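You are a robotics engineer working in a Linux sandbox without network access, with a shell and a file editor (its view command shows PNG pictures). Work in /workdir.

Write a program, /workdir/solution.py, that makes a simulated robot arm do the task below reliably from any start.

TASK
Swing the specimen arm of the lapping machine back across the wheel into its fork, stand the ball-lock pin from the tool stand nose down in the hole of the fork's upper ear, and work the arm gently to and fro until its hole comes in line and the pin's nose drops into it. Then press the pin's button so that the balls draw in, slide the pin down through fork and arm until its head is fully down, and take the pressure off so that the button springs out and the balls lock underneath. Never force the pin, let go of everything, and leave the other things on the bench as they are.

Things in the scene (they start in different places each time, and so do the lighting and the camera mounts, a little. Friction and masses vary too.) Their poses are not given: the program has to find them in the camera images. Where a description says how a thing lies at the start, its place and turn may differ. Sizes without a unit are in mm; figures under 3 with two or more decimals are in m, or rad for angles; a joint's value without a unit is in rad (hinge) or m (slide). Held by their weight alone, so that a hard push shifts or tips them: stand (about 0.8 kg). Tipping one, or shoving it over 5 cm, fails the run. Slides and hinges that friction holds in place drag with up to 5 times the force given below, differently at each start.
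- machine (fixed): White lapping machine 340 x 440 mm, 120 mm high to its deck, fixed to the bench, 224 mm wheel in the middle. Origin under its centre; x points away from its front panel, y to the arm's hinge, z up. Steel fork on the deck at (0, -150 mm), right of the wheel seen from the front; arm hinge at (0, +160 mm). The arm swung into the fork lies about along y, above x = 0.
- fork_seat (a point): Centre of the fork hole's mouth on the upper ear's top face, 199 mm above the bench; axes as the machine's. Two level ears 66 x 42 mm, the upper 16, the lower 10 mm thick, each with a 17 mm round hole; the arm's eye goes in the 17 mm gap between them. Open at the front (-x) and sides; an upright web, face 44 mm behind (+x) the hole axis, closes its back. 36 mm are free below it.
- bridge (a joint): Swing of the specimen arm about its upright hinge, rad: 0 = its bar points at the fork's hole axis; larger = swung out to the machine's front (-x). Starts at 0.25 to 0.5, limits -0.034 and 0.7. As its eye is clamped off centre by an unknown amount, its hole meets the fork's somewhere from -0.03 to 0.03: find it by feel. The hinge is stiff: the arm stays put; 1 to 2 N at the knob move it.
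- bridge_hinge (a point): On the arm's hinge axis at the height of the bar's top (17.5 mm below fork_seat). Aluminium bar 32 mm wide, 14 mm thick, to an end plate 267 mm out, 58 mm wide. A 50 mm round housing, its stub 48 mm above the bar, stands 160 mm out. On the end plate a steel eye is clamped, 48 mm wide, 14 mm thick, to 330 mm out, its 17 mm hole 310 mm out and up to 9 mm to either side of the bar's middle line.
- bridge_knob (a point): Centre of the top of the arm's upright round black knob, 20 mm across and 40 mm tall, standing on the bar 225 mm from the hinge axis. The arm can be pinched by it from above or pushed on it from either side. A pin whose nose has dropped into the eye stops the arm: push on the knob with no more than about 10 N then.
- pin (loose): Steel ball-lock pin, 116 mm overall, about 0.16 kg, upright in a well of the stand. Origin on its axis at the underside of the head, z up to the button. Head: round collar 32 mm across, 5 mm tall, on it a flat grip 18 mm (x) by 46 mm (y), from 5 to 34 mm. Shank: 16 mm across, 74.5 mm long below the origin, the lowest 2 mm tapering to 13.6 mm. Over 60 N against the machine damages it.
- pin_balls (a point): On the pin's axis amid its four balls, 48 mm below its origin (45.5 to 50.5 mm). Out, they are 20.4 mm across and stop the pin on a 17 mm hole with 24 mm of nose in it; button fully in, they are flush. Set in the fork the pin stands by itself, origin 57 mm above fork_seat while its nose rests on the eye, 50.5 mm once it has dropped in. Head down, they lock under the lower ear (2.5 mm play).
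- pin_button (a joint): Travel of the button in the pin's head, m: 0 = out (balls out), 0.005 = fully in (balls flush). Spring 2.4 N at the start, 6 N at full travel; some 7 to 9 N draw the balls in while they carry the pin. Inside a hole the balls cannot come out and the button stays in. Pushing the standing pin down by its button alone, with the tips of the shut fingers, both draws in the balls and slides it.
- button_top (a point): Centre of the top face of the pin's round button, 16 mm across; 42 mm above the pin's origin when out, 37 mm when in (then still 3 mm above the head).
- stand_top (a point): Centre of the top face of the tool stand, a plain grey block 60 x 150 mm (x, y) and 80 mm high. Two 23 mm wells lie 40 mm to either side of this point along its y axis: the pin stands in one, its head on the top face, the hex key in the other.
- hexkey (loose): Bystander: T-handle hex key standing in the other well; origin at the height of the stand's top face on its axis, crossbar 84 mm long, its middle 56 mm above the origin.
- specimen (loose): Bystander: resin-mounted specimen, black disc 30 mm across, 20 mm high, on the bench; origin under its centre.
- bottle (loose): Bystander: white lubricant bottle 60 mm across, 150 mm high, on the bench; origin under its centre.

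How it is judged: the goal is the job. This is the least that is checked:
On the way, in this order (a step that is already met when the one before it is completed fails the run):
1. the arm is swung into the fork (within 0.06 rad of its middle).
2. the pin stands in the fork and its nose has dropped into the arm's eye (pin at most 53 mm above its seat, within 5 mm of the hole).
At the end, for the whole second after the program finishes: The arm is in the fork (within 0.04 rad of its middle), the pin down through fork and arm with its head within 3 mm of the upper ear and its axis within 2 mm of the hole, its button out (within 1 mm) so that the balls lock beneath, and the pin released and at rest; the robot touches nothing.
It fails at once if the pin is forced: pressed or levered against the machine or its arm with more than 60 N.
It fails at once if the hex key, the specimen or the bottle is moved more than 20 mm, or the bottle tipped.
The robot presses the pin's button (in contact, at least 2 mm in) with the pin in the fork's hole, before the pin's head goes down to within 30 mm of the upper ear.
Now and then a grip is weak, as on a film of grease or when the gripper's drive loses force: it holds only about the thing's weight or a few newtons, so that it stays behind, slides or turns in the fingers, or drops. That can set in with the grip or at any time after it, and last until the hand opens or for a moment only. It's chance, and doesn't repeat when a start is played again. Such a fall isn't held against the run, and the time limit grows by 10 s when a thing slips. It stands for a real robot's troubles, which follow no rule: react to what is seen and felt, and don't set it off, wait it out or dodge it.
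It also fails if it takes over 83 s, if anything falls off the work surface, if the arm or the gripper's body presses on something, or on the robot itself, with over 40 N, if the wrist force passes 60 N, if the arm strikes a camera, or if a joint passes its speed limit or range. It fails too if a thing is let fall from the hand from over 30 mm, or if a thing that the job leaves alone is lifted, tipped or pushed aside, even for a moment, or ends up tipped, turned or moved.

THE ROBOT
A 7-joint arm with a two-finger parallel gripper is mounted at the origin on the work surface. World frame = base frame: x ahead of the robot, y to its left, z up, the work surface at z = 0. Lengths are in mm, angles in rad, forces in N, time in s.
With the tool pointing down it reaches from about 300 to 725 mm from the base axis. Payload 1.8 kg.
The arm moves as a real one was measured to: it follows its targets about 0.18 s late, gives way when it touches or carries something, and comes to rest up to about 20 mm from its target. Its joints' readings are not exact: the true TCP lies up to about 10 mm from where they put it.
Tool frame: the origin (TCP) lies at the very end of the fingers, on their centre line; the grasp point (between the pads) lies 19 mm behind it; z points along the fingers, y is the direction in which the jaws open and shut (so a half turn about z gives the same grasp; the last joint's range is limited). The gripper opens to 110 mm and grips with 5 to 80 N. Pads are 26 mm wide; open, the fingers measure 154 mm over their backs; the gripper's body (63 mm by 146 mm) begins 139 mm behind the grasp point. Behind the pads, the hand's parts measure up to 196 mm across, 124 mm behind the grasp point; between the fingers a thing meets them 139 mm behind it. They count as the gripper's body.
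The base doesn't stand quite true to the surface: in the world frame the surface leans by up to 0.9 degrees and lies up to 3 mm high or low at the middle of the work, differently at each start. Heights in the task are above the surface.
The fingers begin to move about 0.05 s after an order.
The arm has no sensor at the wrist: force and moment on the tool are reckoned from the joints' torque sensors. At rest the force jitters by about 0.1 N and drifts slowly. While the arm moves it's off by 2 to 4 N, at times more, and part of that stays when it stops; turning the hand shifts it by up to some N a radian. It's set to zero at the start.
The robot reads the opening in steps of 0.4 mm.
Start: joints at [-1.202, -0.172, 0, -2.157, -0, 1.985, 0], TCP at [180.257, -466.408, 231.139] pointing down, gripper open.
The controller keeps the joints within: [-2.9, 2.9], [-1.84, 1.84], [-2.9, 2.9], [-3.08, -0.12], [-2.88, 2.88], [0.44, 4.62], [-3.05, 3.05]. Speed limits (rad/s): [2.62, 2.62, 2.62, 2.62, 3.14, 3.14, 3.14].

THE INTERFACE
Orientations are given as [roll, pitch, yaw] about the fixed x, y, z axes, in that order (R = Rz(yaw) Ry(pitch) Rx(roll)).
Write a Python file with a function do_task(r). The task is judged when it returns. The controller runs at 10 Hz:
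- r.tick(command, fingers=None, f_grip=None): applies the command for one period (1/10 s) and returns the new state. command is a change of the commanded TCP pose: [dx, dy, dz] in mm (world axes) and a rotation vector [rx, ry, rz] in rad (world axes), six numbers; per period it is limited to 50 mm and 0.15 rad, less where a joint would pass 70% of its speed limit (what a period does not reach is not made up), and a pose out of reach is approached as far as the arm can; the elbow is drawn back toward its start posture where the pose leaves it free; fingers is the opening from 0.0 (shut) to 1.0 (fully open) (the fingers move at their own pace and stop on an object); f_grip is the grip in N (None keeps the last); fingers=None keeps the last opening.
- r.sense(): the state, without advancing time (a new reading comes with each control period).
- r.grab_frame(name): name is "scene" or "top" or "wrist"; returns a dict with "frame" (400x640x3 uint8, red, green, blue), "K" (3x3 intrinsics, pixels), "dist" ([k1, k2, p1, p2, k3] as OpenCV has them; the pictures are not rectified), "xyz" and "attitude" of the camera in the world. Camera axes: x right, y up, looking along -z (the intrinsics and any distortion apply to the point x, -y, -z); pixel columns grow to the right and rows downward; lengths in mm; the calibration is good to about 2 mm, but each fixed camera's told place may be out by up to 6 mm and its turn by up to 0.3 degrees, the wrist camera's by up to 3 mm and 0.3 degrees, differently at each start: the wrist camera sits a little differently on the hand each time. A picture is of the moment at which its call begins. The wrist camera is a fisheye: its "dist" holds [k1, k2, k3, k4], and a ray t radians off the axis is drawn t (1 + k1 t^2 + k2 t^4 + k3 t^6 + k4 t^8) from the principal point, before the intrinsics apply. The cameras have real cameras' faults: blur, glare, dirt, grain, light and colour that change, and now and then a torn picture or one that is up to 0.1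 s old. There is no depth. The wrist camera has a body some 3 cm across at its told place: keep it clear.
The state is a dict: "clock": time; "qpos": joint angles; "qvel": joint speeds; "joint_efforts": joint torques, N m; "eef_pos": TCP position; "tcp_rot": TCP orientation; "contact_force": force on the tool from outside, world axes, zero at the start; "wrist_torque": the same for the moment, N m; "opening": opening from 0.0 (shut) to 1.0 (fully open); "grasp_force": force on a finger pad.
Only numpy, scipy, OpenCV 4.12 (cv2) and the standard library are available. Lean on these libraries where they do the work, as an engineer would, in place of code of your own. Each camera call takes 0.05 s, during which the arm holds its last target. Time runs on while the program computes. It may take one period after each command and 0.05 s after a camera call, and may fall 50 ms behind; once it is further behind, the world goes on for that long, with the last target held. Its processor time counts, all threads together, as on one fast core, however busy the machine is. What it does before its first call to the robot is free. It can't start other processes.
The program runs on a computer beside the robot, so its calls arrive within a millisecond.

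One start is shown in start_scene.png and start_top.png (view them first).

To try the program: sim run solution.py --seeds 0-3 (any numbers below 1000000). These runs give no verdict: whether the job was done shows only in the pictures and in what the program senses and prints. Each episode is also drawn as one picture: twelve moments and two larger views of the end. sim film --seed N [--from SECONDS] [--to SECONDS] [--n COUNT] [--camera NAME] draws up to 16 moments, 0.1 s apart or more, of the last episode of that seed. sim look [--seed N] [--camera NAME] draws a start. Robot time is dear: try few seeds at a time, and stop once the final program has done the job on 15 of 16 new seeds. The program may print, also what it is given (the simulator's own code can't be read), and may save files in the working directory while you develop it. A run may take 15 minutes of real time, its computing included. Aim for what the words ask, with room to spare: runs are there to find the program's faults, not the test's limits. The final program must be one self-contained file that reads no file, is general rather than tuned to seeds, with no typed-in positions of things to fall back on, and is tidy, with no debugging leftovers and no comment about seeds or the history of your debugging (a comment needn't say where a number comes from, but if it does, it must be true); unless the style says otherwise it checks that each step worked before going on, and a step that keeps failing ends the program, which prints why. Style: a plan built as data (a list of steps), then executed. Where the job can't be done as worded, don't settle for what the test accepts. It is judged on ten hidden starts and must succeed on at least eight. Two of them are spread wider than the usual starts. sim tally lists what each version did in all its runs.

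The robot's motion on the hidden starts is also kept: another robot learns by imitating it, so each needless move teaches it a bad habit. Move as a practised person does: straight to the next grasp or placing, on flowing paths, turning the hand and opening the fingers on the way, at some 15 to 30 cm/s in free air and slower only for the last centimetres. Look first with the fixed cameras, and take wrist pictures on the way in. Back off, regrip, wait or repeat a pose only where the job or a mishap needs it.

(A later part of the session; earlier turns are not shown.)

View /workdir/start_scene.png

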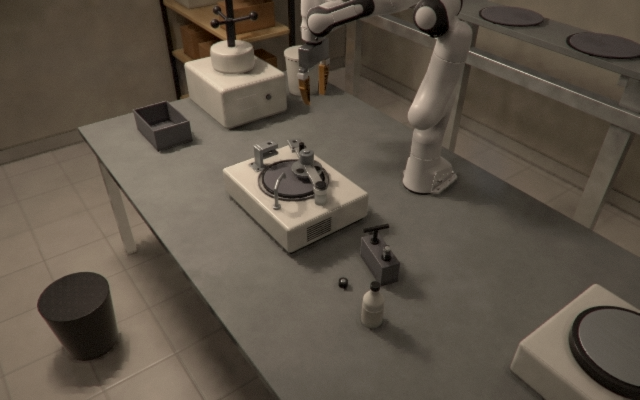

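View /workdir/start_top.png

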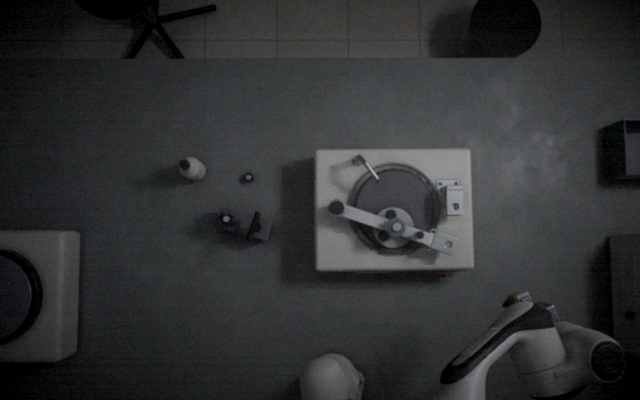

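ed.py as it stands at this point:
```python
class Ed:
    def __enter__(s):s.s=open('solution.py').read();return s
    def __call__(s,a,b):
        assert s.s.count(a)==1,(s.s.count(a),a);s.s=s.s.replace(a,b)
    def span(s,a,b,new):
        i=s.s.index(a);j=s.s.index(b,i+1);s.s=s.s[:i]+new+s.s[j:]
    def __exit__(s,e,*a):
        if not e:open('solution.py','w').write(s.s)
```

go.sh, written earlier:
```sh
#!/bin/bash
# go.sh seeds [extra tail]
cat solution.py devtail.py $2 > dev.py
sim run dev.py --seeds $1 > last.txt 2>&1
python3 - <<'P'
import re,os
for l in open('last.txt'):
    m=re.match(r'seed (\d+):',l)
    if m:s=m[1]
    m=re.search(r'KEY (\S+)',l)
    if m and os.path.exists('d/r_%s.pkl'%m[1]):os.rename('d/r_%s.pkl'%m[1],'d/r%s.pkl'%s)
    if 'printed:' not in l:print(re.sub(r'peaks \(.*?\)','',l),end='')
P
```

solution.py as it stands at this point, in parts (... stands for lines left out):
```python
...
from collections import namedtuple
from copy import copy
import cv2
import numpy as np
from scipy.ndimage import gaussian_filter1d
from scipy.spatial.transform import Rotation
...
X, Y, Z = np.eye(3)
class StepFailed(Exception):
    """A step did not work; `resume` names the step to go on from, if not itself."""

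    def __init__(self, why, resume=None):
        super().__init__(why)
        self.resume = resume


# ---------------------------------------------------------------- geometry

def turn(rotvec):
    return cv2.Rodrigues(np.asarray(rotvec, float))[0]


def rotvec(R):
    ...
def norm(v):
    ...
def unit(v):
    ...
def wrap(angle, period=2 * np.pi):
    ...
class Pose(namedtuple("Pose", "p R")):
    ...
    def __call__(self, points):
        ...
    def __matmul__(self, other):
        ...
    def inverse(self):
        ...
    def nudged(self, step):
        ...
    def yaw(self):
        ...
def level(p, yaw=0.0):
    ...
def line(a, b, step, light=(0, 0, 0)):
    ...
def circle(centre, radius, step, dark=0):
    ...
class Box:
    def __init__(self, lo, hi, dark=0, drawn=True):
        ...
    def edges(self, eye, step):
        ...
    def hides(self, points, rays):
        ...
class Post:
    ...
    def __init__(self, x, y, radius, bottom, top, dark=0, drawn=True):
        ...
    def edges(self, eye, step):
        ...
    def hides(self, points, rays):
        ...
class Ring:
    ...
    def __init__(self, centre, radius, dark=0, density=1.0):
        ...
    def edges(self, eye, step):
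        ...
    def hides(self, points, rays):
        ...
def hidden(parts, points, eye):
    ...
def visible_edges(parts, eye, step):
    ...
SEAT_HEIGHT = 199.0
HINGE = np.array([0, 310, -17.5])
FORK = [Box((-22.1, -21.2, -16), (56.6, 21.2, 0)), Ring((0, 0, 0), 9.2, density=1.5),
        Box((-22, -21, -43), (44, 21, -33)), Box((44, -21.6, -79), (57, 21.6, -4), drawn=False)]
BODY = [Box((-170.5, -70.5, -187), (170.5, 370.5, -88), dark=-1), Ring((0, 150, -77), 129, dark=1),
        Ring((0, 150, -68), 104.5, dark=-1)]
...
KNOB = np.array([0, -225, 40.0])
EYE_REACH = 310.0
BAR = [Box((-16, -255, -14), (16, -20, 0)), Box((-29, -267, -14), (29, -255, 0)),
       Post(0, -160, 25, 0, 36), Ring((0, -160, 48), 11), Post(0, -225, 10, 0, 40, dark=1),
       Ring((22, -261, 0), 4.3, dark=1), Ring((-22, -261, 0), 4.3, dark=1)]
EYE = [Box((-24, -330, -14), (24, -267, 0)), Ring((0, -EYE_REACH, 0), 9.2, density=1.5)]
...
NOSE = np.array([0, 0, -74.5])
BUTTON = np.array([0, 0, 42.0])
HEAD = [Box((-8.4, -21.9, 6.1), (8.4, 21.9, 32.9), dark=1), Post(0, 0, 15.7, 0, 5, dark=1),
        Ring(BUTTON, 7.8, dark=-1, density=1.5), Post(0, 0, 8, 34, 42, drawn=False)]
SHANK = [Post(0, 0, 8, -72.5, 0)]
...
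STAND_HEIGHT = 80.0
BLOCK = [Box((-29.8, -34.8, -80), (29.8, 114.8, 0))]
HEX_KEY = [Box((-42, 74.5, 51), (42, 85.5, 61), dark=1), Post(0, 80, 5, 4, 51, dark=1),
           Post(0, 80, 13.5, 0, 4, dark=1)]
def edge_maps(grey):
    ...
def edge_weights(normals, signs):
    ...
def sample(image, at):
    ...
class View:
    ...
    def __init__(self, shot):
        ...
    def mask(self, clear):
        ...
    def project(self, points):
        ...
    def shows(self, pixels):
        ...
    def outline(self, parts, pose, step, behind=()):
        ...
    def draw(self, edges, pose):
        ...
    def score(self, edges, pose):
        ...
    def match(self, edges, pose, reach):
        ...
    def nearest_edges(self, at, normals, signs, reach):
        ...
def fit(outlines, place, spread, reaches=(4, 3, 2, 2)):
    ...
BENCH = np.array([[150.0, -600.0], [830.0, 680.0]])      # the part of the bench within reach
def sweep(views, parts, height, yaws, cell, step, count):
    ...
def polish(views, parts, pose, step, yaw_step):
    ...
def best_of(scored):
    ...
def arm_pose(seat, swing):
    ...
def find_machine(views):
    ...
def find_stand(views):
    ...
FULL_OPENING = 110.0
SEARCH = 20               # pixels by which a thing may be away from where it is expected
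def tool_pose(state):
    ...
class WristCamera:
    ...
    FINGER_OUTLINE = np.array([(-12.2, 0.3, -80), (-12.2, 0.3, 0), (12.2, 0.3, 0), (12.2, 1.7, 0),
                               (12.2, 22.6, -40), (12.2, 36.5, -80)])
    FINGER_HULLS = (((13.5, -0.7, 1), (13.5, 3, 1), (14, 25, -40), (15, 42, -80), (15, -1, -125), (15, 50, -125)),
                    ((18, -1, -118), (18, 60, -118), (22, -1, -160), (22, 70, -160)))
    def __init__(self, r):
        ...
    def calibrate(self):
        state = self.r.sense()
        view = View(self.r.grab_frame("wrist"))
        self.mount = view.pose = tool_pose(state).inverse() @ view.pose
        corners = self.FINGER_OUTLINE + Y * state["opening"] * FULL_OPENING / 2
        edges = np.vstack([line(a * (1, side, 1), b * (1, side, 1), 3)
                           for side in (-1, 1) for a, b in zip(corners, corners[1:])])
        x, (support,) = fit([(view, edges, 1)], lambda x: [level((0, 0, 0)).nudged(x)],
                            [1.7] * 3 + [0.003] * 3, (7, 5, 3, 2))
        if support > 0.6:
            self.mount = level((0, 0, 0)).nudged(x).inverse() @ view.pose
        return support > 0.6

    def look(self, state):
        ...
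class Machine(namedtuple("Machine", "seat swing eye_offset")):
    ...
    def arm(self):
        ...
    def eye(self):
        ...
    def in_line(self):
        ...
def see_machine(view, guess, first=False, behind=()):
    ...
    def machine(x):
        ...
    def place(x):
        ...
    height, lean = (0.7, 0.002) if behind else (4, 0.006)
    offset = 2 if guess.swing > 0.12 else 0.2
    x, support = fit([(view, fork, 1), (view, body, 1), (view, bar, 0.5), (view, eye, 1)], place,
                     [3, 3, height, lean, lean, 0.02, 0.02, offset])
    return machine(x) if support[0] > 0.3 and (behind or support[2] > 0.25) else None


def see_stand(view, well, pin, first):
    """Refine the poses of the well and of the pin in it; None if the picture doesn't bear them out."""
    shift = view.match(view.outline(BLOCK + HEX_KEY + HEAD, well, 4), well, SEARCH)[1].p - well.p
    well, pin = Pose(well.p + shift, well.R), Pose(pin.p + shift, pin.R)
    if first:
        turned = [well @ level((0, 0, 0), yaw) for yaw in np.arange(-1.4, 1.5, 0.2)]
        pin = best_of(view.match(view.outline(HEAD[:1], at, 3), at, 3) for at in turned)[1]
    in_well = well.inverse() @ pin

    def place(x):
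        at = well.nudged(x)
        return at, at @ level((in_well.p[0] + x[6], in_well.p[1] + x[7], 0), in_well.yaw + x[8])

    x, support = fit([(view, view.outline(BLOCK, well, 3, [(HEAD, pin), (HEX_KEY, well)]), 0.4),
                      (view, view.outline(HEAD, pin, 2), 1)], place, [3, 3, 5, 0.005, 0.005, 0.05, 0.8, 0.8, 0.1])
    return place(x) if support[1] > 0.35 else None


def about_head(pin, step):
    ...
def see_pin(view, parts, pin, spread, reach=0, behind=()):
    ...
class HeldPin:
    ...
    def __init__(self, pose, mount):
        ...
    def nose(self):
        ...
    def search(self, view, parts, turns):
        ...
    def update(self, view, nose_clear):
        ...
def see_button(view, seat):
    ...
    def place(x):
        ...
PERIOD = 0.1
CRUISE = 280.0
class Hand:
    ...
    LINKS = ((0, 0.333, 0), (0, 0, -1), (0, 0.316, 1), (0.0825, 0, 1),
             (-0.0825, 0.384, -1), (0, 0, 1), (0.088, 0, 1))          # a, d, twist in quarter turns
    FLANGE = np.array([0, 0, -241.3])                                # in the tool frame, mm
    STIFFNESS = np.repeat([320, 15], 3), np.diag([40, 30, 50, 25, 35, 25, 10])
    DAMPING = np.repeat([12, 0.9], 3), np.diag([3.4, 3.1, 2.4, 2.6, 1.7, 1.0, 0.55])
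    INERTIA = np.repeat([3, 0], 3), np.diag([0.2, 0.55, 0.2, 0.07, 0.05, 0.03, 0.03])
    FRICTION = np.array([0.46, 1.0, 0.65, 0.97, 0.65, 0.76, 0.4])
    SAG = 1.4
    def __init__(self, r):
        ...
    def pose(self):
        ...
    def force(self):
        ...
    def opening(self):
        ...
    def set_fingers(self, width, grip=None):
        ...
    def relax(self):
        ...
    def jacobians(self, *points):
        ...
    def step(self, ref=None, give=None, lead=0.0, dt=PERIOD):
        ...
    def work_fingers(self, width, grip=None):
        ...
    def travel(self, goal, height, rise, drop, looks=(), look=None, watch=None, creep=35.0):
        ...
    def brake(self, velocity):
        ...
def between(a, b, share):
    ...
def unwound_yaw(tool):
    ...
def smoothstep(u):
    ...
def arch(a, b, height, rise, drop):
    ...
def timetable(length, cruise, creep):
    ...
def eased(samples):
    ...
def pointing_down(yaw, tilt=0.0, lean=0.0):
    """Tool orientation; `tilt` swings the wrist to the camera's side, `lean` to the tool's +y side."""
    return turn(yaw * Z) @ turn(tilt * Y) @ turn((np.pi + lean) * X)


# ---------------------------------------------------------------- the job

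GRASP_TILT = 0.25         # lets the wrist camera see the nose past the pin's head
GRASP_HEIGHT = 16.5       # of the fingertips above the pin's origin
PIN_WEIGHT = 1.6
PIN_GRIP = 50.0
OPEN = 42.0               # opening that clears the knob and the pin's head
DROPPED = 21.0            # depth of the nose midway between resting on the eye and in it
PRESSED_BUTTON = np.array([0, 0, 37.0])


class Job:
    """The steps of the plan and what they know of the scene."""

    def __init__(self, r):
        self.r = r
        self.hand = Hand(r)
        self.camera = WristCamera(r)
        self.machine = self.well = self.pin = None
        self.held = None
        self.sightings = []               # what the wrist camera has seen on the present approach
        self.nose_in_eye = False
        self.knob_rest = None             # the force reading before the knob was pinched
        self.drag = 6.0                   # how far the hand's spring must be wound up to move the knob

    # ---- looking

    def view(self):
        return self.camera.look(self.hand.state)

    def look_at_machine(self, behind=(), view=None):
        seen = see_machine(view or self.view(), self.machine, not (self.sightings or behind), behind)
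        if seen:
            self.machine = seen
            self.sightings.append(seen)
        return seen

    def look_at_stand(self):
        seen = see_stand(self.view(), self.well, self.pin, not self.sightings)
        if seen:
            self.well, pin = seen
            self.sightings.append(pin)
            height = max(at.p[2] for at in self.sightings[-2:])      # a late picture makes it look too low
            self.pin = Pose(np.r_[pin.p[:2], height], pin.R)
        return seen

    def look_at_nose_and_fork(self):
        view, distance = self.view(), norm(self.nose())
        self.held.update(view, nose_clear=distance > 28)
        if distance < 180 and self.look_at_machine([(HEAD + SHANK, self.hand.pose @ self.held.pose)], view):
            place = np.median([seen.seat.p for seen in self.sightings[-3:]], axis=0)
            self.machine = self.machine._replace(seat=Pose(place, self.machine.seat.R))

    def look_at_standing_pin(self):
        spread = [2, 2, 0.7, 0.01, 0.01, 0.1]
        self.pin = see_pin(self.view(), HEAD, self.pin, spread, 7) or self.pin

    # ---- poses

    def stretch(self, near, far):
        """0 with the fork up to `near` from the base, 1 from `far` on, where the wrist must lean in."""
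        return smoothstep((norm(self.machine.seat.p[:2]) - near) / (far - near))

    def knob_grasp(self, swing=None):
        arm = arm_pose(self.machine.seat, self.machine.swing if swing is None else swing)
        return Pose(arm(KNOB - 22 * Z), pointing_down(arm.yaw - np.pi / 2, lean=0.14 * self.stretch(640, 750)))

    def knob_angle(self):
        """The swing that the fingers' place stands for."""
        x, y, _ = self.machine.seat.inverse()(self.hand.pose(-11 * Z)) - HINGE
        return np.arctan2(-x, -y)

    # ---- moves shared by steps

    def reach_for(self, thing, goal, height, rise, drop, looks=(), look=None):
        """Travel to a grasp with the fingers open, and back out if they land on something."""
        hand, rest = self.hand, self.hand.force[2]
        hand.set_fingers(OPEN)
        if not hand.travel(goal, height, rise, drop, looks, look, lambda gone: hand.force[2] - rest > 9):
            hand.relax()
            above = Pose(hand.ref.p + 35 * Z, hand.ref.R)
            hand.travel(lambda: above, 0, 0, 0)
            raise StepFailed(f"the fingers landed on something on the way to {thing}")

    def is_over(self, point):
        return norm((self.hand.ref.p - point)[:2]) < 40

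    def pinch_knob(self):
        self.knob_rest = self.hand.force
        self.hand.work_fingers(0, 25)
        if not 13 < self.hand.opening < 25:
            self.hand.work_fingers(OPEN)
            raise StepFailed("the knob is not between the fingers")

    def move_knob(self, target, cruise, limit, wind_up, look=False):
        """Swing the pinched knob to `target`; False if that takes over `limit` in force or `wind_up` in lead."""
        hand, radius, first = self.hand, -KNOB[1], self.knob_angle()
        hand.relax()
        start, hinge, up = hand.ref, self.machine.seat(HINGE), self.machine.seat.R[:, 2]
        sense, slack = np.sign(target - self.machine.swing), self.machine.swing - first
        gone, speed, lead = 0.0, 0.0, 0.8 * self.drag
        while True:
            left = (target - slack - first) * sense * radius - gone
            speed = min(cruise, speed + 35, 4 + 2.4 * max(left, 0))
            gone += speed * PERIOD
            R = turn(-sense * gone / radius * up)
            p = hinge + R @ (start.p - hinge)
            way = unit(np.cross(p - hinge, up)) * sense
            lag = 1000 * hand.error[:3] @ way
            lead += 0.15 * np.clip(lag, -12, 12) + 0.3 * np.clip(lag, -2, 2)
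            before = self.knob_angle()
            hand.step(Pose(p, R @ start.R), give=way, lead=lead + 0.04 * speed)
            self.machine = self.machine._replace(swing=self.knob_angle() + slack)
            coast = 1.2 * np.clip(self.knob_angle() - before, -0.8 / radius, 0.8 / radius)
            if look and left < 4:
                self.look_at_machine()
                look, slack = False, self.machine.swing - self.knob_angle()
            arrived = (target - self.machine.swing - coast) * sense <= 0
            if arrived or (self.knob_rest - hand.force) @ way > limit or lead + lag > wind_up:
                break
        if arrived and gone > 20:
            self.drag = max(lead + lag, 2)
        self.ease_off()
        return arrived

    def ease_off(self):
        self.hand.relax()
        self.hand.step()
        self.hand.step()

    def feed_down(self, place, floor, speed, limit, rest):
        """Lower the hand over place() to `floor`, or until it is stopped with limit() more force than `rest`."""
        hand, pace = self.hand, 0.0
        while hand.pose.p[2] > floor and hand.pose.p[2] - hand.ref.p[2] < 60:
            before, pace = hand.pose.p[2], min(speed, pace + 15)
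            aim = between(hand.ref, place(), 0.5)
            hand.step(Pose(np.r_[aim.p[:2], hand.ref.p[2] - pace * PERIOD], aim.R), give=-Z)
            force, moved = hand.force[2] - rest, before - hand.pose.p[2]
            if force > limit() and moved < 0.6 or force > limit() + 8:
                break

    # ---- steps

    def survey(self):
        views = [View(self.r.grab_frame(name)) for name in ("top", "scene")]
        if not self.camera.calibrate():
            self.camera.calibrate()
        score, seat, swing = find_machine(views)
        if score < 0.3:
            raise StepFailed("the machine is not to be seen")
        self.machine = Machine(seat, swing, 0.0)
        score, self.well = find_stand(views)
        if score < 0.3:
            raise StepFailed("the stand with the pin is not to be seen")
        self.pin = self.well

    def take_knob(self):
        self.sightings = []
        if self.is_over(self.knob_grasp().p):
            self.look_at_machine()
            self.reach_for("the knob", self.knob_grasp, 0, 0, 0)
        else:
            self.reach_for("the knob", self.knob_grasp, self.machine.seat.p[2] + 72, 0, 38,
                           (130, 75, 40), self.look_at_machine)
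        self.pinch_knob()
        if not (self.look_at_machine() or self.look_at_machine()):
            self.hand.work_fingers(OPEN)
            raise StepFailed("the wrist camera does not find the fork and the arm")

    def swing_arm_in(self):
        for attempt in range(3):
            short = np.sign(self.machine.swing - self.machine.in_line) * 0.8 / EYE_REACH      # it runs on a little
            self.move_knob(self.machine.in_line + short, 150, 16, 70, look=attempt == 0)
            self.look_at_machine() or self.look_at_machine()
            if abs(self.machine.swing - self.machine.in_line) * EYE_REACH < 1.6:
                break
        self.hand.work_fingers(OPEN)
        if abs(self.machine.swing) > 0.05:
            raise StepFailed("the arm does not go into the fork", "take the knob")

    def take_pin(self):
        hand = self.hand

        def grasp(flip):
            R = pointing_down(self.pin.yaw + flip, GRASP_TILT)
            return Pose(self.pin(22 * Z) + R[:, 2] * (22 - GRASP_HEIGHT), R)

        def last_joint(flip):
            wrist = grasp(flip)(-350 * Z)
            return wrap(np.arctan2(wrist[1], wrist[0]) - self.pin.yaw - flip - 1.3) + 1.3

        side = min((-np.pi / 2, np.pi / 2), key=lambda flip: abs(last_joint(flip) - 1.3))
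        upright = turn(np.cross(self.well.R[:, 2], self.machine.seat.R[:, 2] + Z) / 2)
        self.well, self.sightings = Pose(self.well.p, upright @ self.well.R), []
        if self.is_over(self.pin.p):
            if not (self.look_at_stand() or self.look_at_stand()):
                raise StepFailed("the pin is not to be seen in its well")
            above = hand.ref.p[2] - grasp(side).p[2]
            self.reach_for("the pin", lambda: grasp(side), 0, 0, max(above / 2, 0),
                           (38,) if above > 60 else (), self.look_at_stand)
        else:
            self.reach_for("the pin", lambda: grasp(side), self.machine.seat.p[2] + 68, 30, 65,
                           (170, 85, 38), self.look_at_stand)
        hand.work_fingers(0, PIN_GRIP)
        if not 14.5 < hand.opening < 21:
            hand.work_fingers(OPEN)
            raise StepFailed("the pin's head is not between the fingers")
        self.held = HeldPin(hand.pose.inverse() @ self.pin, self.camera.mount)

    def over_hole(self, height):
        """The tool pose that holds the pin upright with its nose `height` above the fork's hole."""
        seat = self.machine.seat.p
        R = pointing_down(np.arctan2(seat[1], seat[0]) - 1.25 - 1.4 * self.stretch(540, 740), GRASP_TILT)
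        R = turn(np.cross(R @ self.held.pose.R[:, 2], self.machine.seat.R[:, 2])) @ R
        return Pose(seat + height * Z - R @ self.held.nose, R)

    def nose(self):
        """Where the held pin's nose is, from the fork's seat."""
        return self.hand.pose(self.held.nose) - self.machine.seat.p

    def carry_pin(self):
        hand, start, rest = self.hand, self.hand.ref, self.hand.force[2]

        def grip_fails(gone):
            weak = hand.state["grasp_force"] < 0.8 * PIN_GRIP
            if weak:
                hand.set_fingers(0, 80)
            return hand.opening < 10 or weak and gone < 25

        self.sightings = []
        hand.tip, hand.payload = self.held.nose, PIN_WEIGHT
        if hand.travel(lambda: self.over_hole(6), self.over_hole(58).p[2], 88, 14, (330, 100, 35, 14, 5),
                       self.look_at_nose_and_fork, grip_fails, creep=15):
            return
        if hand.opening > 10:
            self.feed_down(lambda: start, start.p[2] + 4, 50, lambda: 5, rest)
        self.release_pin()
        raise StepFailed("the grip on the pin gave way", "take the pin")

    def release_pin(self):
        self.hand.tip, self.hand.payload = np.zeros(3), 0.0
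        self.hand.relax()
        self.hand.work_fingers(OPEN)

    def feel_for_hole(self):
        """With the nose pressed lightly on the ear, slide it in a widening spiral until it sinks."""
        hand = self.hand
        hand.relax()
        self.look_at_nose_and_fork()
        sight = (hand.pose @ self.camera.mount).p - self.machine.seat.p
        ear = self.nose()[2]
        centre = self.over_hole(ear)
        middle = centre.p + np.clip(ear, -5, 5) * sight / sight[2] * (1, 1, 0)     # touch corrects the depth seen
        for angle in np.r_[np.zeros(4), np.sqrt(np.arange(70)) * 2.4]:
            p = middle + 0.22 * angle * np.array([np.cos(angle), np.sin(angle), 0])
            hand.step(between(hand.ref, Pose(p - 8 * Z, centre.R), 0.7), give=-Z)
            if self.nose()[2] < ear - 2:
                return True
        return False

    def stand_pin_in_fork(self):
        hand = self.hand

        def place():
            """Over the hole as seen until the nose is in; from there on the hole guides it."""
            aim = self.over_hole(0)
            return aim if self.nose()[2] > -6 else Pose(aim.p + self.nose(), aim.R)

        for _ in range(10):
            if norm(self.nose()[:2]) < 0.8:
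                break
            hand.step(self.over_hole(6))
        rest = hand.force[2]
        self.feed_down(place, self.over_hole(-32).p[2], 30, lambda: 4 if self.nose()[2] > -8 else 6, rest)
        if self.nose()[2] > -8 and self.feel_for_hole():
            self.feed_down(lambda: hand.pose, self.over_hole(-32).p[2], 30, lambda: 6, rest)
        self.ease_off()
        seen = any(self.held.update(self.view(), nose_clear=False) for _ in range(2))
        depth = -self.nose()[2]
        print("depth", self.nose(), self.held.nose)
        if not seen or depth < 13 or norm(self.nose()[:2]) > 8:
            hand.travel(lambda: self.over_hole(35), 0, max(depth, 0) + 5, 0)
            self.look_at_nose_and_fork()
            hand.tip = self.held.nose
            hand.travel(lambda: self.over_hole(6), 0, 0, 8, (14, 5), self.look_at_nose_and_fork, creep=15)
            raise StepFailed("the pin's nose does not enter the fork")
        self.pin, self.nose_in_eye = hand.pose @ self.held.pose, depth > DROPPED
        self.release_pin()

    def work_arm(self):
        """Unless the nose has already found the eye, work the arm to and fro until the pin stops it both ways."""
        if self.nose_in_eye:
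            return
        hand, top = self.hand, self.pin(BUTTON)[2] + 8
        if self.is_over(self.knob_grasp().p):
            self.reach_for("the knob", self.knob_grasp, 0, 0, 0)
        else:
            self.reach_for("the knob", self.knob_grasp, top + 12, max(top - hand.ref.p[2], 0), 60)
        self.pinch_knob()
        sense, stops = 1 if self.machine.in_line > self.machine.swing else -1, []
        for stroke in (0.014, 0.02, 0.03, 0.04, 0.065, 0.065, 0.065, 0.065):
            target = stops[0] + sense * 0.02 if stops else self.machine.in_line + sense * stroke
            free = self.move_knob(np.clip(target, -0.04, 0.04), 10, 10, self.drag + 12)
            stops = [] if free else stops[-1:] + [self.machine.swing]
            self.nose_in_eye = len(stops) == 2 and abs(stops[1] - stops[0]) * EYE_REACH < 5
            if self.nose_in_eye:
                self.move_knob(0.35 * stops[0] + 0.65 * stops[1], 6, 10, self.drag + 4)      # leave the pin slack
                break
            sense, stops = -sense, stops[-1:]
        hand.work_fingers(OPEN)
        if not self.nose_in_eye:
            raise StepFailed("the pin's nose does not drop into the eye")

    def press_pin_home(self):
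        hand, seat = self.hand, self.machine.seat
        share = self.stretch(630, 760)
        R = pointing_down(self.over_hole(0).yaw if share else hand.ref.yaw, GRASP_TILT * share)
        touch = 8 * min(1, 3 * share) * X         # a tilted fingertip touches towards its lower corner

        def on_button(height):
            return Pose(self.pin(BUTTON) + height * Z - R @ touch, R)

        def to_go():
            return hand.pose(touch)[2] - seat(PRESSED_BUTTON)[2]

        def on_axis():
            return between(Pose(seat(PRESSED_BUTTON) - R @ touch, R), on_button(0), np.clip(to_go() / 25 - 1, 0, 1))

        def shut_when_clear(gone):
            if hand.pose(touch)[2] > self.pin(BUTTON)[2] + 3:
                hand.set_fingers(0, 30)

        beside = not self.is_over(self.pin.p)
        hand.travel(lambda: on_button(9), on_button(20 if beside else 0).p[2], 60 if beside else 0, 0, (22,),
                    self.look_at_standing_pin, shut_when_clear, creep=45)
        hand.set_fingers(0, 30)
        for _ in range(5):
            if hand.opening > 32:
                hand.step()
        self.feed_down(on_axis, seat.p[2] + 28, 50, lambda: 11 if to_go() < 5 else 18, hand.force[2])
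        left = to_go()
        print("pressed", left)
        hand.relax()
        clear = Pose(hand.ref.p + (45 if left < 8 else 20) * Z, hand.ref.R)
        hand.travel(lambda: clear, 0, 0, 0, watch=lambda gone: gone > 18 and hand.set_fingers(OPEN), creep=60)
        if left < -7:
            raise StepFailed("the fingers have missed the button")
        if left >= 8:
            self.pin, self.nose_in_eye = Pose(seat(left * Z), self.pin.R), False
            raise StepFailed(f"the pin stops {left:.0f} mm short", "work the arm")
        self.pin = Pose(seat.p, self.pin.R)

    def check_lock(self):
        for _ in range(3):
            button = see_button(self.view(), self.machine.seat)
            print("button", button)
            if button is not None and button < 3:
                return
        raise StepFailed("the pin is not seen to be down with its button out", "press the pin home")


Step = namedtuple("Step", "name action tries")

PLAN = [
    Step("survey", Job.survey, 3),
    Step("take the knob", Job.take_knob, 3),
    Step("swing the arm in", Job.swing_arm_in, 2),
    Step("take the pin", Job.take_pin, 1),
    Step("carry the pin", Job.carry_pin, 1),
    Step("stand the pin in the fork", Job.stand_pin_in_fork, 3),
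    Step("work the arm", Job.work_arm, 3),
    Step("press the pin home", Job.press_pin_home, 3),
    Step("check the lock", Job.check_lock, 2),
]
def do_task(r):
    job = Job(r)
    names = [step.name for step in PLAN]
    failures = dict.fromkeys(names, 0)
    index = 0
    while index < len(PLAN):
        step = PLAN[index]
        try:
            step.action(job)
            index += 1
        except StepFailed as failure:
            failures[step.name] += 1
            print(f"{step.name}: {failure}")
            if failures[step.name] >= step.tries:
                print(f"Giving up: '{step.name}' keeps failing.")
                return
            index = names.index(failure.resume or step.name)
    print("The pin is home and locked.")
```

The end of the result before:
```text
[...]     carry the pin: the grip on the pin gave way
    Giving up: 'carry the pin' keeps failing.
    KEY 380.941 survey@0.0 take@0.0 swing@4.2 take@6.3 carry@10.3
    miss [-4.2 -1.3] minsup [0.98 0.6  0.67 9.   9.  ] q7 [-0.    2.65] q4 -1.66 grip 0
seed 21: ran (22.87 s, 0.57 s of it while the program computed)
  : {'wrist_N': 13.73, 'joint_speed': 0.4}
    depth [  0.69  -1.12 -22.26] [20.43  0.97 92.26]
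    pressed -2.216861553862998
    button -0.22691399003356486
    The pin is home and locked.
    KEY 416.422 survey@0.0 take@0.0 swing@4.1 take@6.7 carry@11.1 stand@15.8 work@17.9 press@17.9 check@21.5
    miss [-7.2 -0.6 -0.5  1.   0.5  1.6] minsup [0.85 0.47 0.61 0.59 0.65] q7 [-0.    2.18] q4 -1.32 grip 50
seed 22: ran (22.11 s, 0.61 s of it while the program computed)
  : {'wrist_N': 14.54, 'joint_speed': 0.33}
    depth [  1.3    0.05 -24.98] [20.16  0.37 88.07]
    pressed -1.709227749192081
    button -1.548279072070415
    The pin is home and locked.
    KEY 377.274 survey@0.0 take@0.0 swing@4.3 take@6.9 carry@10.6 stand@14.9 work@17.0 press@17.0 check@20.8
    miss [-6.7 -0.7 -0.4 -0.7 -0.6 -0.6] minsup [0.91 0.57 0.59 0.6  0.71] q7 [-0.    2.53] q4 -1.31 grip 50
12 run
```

```bash
cd /workdir; cp solution.py v1.py; python3 show.py t 20 11.2 14; python3 show.py f 11 7 10; ls -t pics | head -14; cp $(ls -t pics/film_*_20.png|head -1) o2.png
```

View /workdir/o2.png

View /workdir/o.png

```text
11.28 carry [371.7 361.9 141.1] c [ 4.3  0.9 -1.5] e [-0.6 -0.9 -2.8] F [ 1.5 -0.4  0.4] 11.6 80
11.38 carry [371.6 361.3 139.4] c [ 5.5  2.6 -4.3] e [-0.1 -0.  -1. ] F [3.  0.4 0.7] 11.6 80
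11.47 carry [371.8 361.1 137.3] c [ 5.5  3.2 -7.6] e [ 0.1  0.8 -0.6] F [ 2.8 -0.2  0.5] 11.6 80
11.57 carry [371.8 361.3 133.7] c [ 5.2  2.8 -8.2] e [-0.2  0.8 -1.2] F [2.9 0.2 1. ] 11.6 80
11.68 carry [371.6 361.3 128.8] c [ 5.3  2.6 -7.7] e [-0.3  0.6 -1.6] F [3.4 1.7 0.5] 11.6 80
11.78 carry [371.4 361.3 123.7] c [ 5.6  2.8 -7.7] e [-0.1  0.6 -1.3] F [ 2.9  0.2 -0.4] 11.6 80
11.88 carry [371.5 361.3 118.7] c [ 5.6  2.8 -7.8] e [-0.   0.6 -1.1] F [2.5 0.2 0. ] 11.6 80
11.97 carry [371.7 361.4 113.8] c [ 5.3  2.8 -7.8] e [-0.1  0.6 -1.2] F [ 2.3 -0.2  0.5] 11.6 80
12.07 carry [371.7 361.4 108.8] c [ 5.1  2.8 -7.8] e [-0.3  0.5 -1.2] F [ 2.3 -0.5  0.4] 11.6 80
12.18 carry [372.2 361.8 105. ] c [ 4.9  2.  -9.1] e [-0.3  0.5 -1.2] F [-0.2 -2.9  8.7] 11.6 80
12.28 carry [373.2 362.8 105.1] c [ 4.5  1.8 -0.1] e [0. 0. 0.] F [ 1.8 -1.3  1.9] 21.0 0
12.38 carry [372.6 362.  103.2] c [ 0.6 -3.   6.8] e [-1.  -1.  -0.1] F [ 1.4 -0.9  1.1] 39.2 0
8.39 see_stand [459.6 301.1  78.6] [-10.4   3. ] [57 16] [ 4.4 -1.4 -0. ] 1.39
8.74 see_stand [458.7 301.   79.9] [-9.4  2.3] [52 65] [1.8 0.2 0. ] -0.13
8.99 see_stand [457.4 301.7  81.1] [-9.4  1. ] [80 71] [ 0.8  0.4 -0. ] -0.15
film_57_22.png
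film_57_21.png
film_57_20.png
film_57_19.png
film_57_18.png
film_57_17.png
film_57_16.png
film_57_15.png
film_57_14.png
film_57_13.png
film_57_12.png
film_57_11.png
film_45_10.png
film_45_9.png
```

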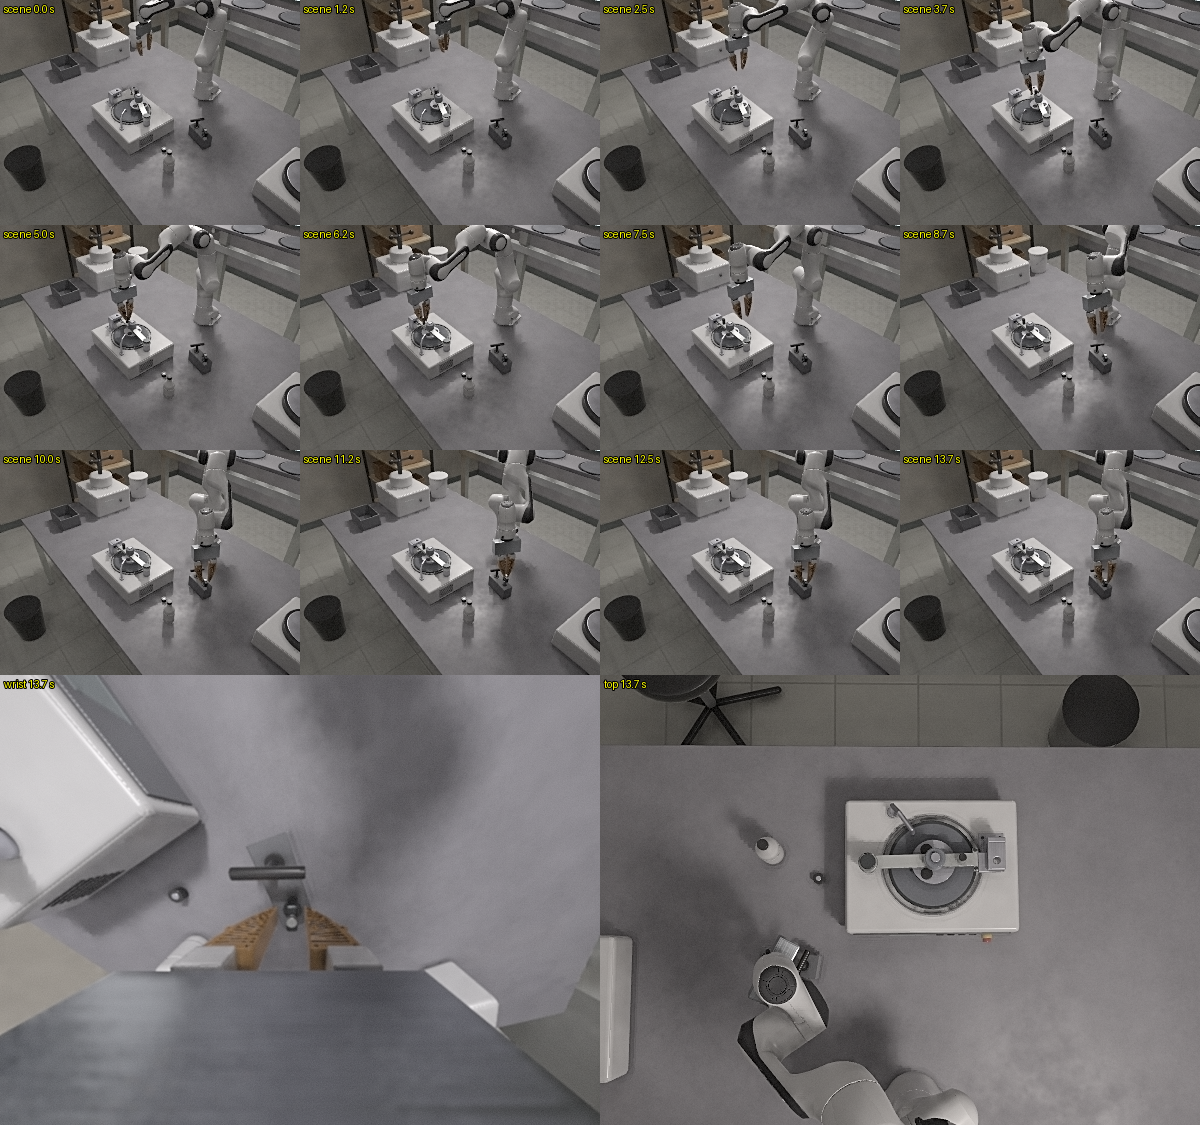

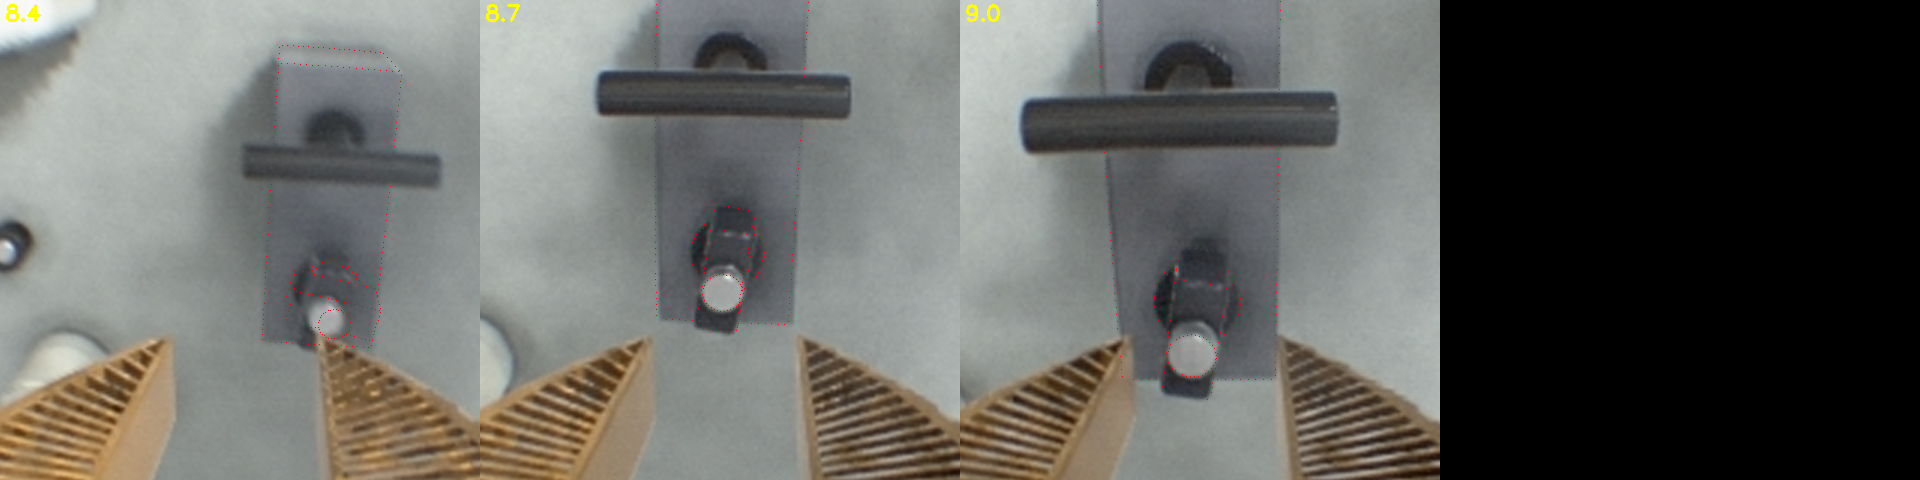

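```bash
cd /workdir; python3 - <<'E'
from ed import Ed
import re
with Ed() as e:
    e.s=re.sub(r' *print\("(depth|pressed|button)".*\n','',e.s)
    e("GRASP_HEIGHT = 16.5","GRASP_HEIGHT = 14.5");e.s=e.s.replace("support > 0.6","support > 0.5")
    e("hand.opening < 10 or","hand.opening < EMPTY or");e("if hand.opening > 10:","if hand.opening > EMPTY:")
    e("OPEN = 42.0 ","EMPTY = 7.0               # opening below which the fingers hold nothing\nOPEN = 42.0 ")
    e("if not 14.5 < hand.opening < 21","if not 13 < hand.opening < 21")
    e('''            return
        if hand.opening > EMPTY''','''            return
        if not self.is_over(self.well.p):
            raise JobLost("the pin slipped out of the fingers on the way, and a fallen pin can't be picked up")
        if hand.opening > EMPTY''')
    e("# ---------------------------------------------------------------- geometry",'''class JobLost(Exception):
    """Something has happened that no step can put right."""


# ---------------------------------------------------------------- geometry''')
    e("def see_stand(view, well, pin, first)","def see_stand(view, well)")
    e.span("    shift = view.match(view.outline(BLOCK","    in_well =",'''    well = view.match(view.outline(BLOCK + HEX_KEY + HEAD, well, 4), well, SEARCH)[1]
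    turned = [well @ level((0, 0, 0), yaw) for yaw in np.linspace(-0.8, 0.8, 9)]
    pin = best_of(view.match(view.outline(HEAD, at, 3), at, 3) for at in turned)[1]
''')
    e("self.well, self.pin, not self.sightings)","self.well)")
    e.span("        def grasp(flip)","        upright =",'''        def last_joint(yaw):
            wrist = self.pin.p - 350 * pointing_down(yaw, GRASP_TILT)[:, 2]
            return wrap(np.arctan2(wrist[1], wrist[0]) - yaw - 1.3) + 1.3

        def grasp():
            """Square to the flats, as far as the last joint turns; the squeeze turns the pin the rest."""
            yaw = self.pin.yaw + side
            R = pointing_down(yaw + max(last_joint(yaw) - 2.87, 0), GRASP_TILT)
            return Pose(self.pin(22 * Z) + R[:, 2] * (22 - GRASP_HEIGHT), R)

        side = min((-np.pi / 2, np.pi / 2), key=lambda quarter: abs(last_joint(self.well.yaw + quarter) - 1.3))
        if self.is_over(self.pin.p):
            side = np.sign(wrap(hand.ref.yaw - self.well.yaw)) * np.pi / 2
''')
    e.s=e.s.replace("lambda: grasp(side)","grasp").replace("grasp(side)","grasp()")
    e("hand.ref.p + (45 if left < 8 else 20) * Z","hand.ref.p + (80 if left < -7 else 45 if left < 8 else 20) * Z")
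    e("button < 3:","button < 2.5:")
    e("Job.take_pin, 1","Job.take_pin, 4");e("Job.carry_pin, 1","Job.carry_pin, 4")
    e('''            index = names.index(failure.resume or step.name)
''','''            index = names.index(failure.resume or step.name)
        except JobLost as failure:
            print(f"Giving up: {failure}.")
            return
''')
E
cat >> devtail.py <<'E'
        print(*_N)
_N=[];_rp=Job.release_pin;_sb=see_button;_fh=Job.feel_for_hole
def _r(s):_N.append('nose %s'%s.nose().round(1));_rp(s)
def _f(s):v=_fh(s);_N.append('FELT %s'%v);return v
Job.release_pin=_r;Job.feel_for_hole=_f
def see_button(v,seat):b=_sb(v,seat);_N.append('button %s lowest %.1f'%(b and round(b,1),min(t[0]['eef_pos'][2] for t in _LOG['ticks'] if t[4][:5]=='press')-seat.p[2]-37));return b
E
echo "Machine.in_line=property(lambda m:(m.eye_offset+5)/EYE_REACH)" > fa.py
cat > fb.py <<'E'
Machine.in_line=property(lambda m:(m.eye_offset-5.5)/EYE_REACH)
DROPPED=14
E
cat > fc.py <<'E'
_oh=Job.over_hole
Job.over_hole=lambda s,h:Pose(_oh(s,h).p+[2.2,-2.2,0],_oh(s,h).R)
_once=[0]
def HOOK(j,f,g):
    if _LOG['steps'][-1][0][:5]=='carry' and j.hand.pose.p[2]>108 and _once[0]<2:_once[0]+=1;return .22,g
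    return f,g
E
./go.sh 12 fa.py; ./go.sh 13 fb.py; ./go.sh 16 fc.py
cp solution.py keep.py; sed -i 's/side = min((-np.pi/side = max((-np.pi/' solution.py; ./go.sh 8;  cp keep.py solution.py
```

```text
seed 12: ran (29.44 s, 0.64 s of it while the program computed)
  : {'wrist_N': 13.24, 'joint_speed': 0.42}
    The pin is home and locked.
    KEY 366.748 survey@0.0 take@0.0 swing@3.7 take@6.5 carry@10.7 stand@15.5 work@17.3 press@23.6 check@28.1
    miss [-11.6  -5.5  -5.6  -5.2  -5.1  -5.4] minsup [0.82 0.54 0.66 0.63 0.63] q7 [-0.    1.86] q4 -1.61 grip 50
    nose [  0.3   0.5 -17.9] button -0.9 lowest -37.9
1 run
seed 13: ran (36.55 s, 0.6 s of it while the program computed)
  : {'wrist_N': 18.8, 'joint_speed': 0.35}
    press the pin home: the pin stops 54 mm short
    The pin is home and locked.
    KEY 411.536 survey@0.0 take@0.0 swing@4.0 take@6.0 carry@10.5 stand@15.4 work@17.3 press@17.3 work@20.2 press@29.4 check@35.2
    miss [1.  5.4 4.6 4.7 4.7 4.8] minsup [0.96 0.58 0.68 0.64 0.48] q7 [-0.    2.46] q4 -1.24 grip 50
    nose [  1.3  -0.4 -16.5] button 0.5 lowest -37.1
1 run
seed 16: ran (32.64 s, 0.49 s of it while the program computed)
  : {'wrist_N': 13.03, 'joint_speed': 0.35}
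    carry the pin: the grip on the pin gave way
    The pin is home and locked.
    KEY 377.696 survey@0.0 take@0.0 swing@4.4 take@7.2 carry@11.5 take@13.2 carry@15.3 stand@19.9 work@27.6 press@27.6 check@31.3
    miss [-7.6  0.5 -0.1 -0.4 -0.1 -0.1  0.1] minsup [0.91 0.53 0.7  0.62 0.61] q7 [-0.    2.45] q4 -1.29 grip 0
    nose [-299.4  575.4  -16.9] FELT True nose [  1.1   0.2 -23.7] button -0.6 lowest -0.1
1 run
seed 8: ran (27.22 s, 0.62 s of it while the program computed)
  : {'wrist_N': 13.25, 'joint_speed': 0.33}
    The pin is home and locked.
    KEY 403.450 survey@0.0 take@0.0 swing@4.5 take@7.5 carry@12.9 stand@20.0 work@22.1 press@22.1 check@25.9
    miss [-5.9 -0.4 -0.5 -0.5 -0.3 -0.4] minsup [0.96 0.66 0.64 0.66 0.75] q7 [-0.46  2.56] q4 -1.3 grip 50
    nose [  3.3  -0.1 -23.1] button -0.5 lowest -1.5
1 run
```

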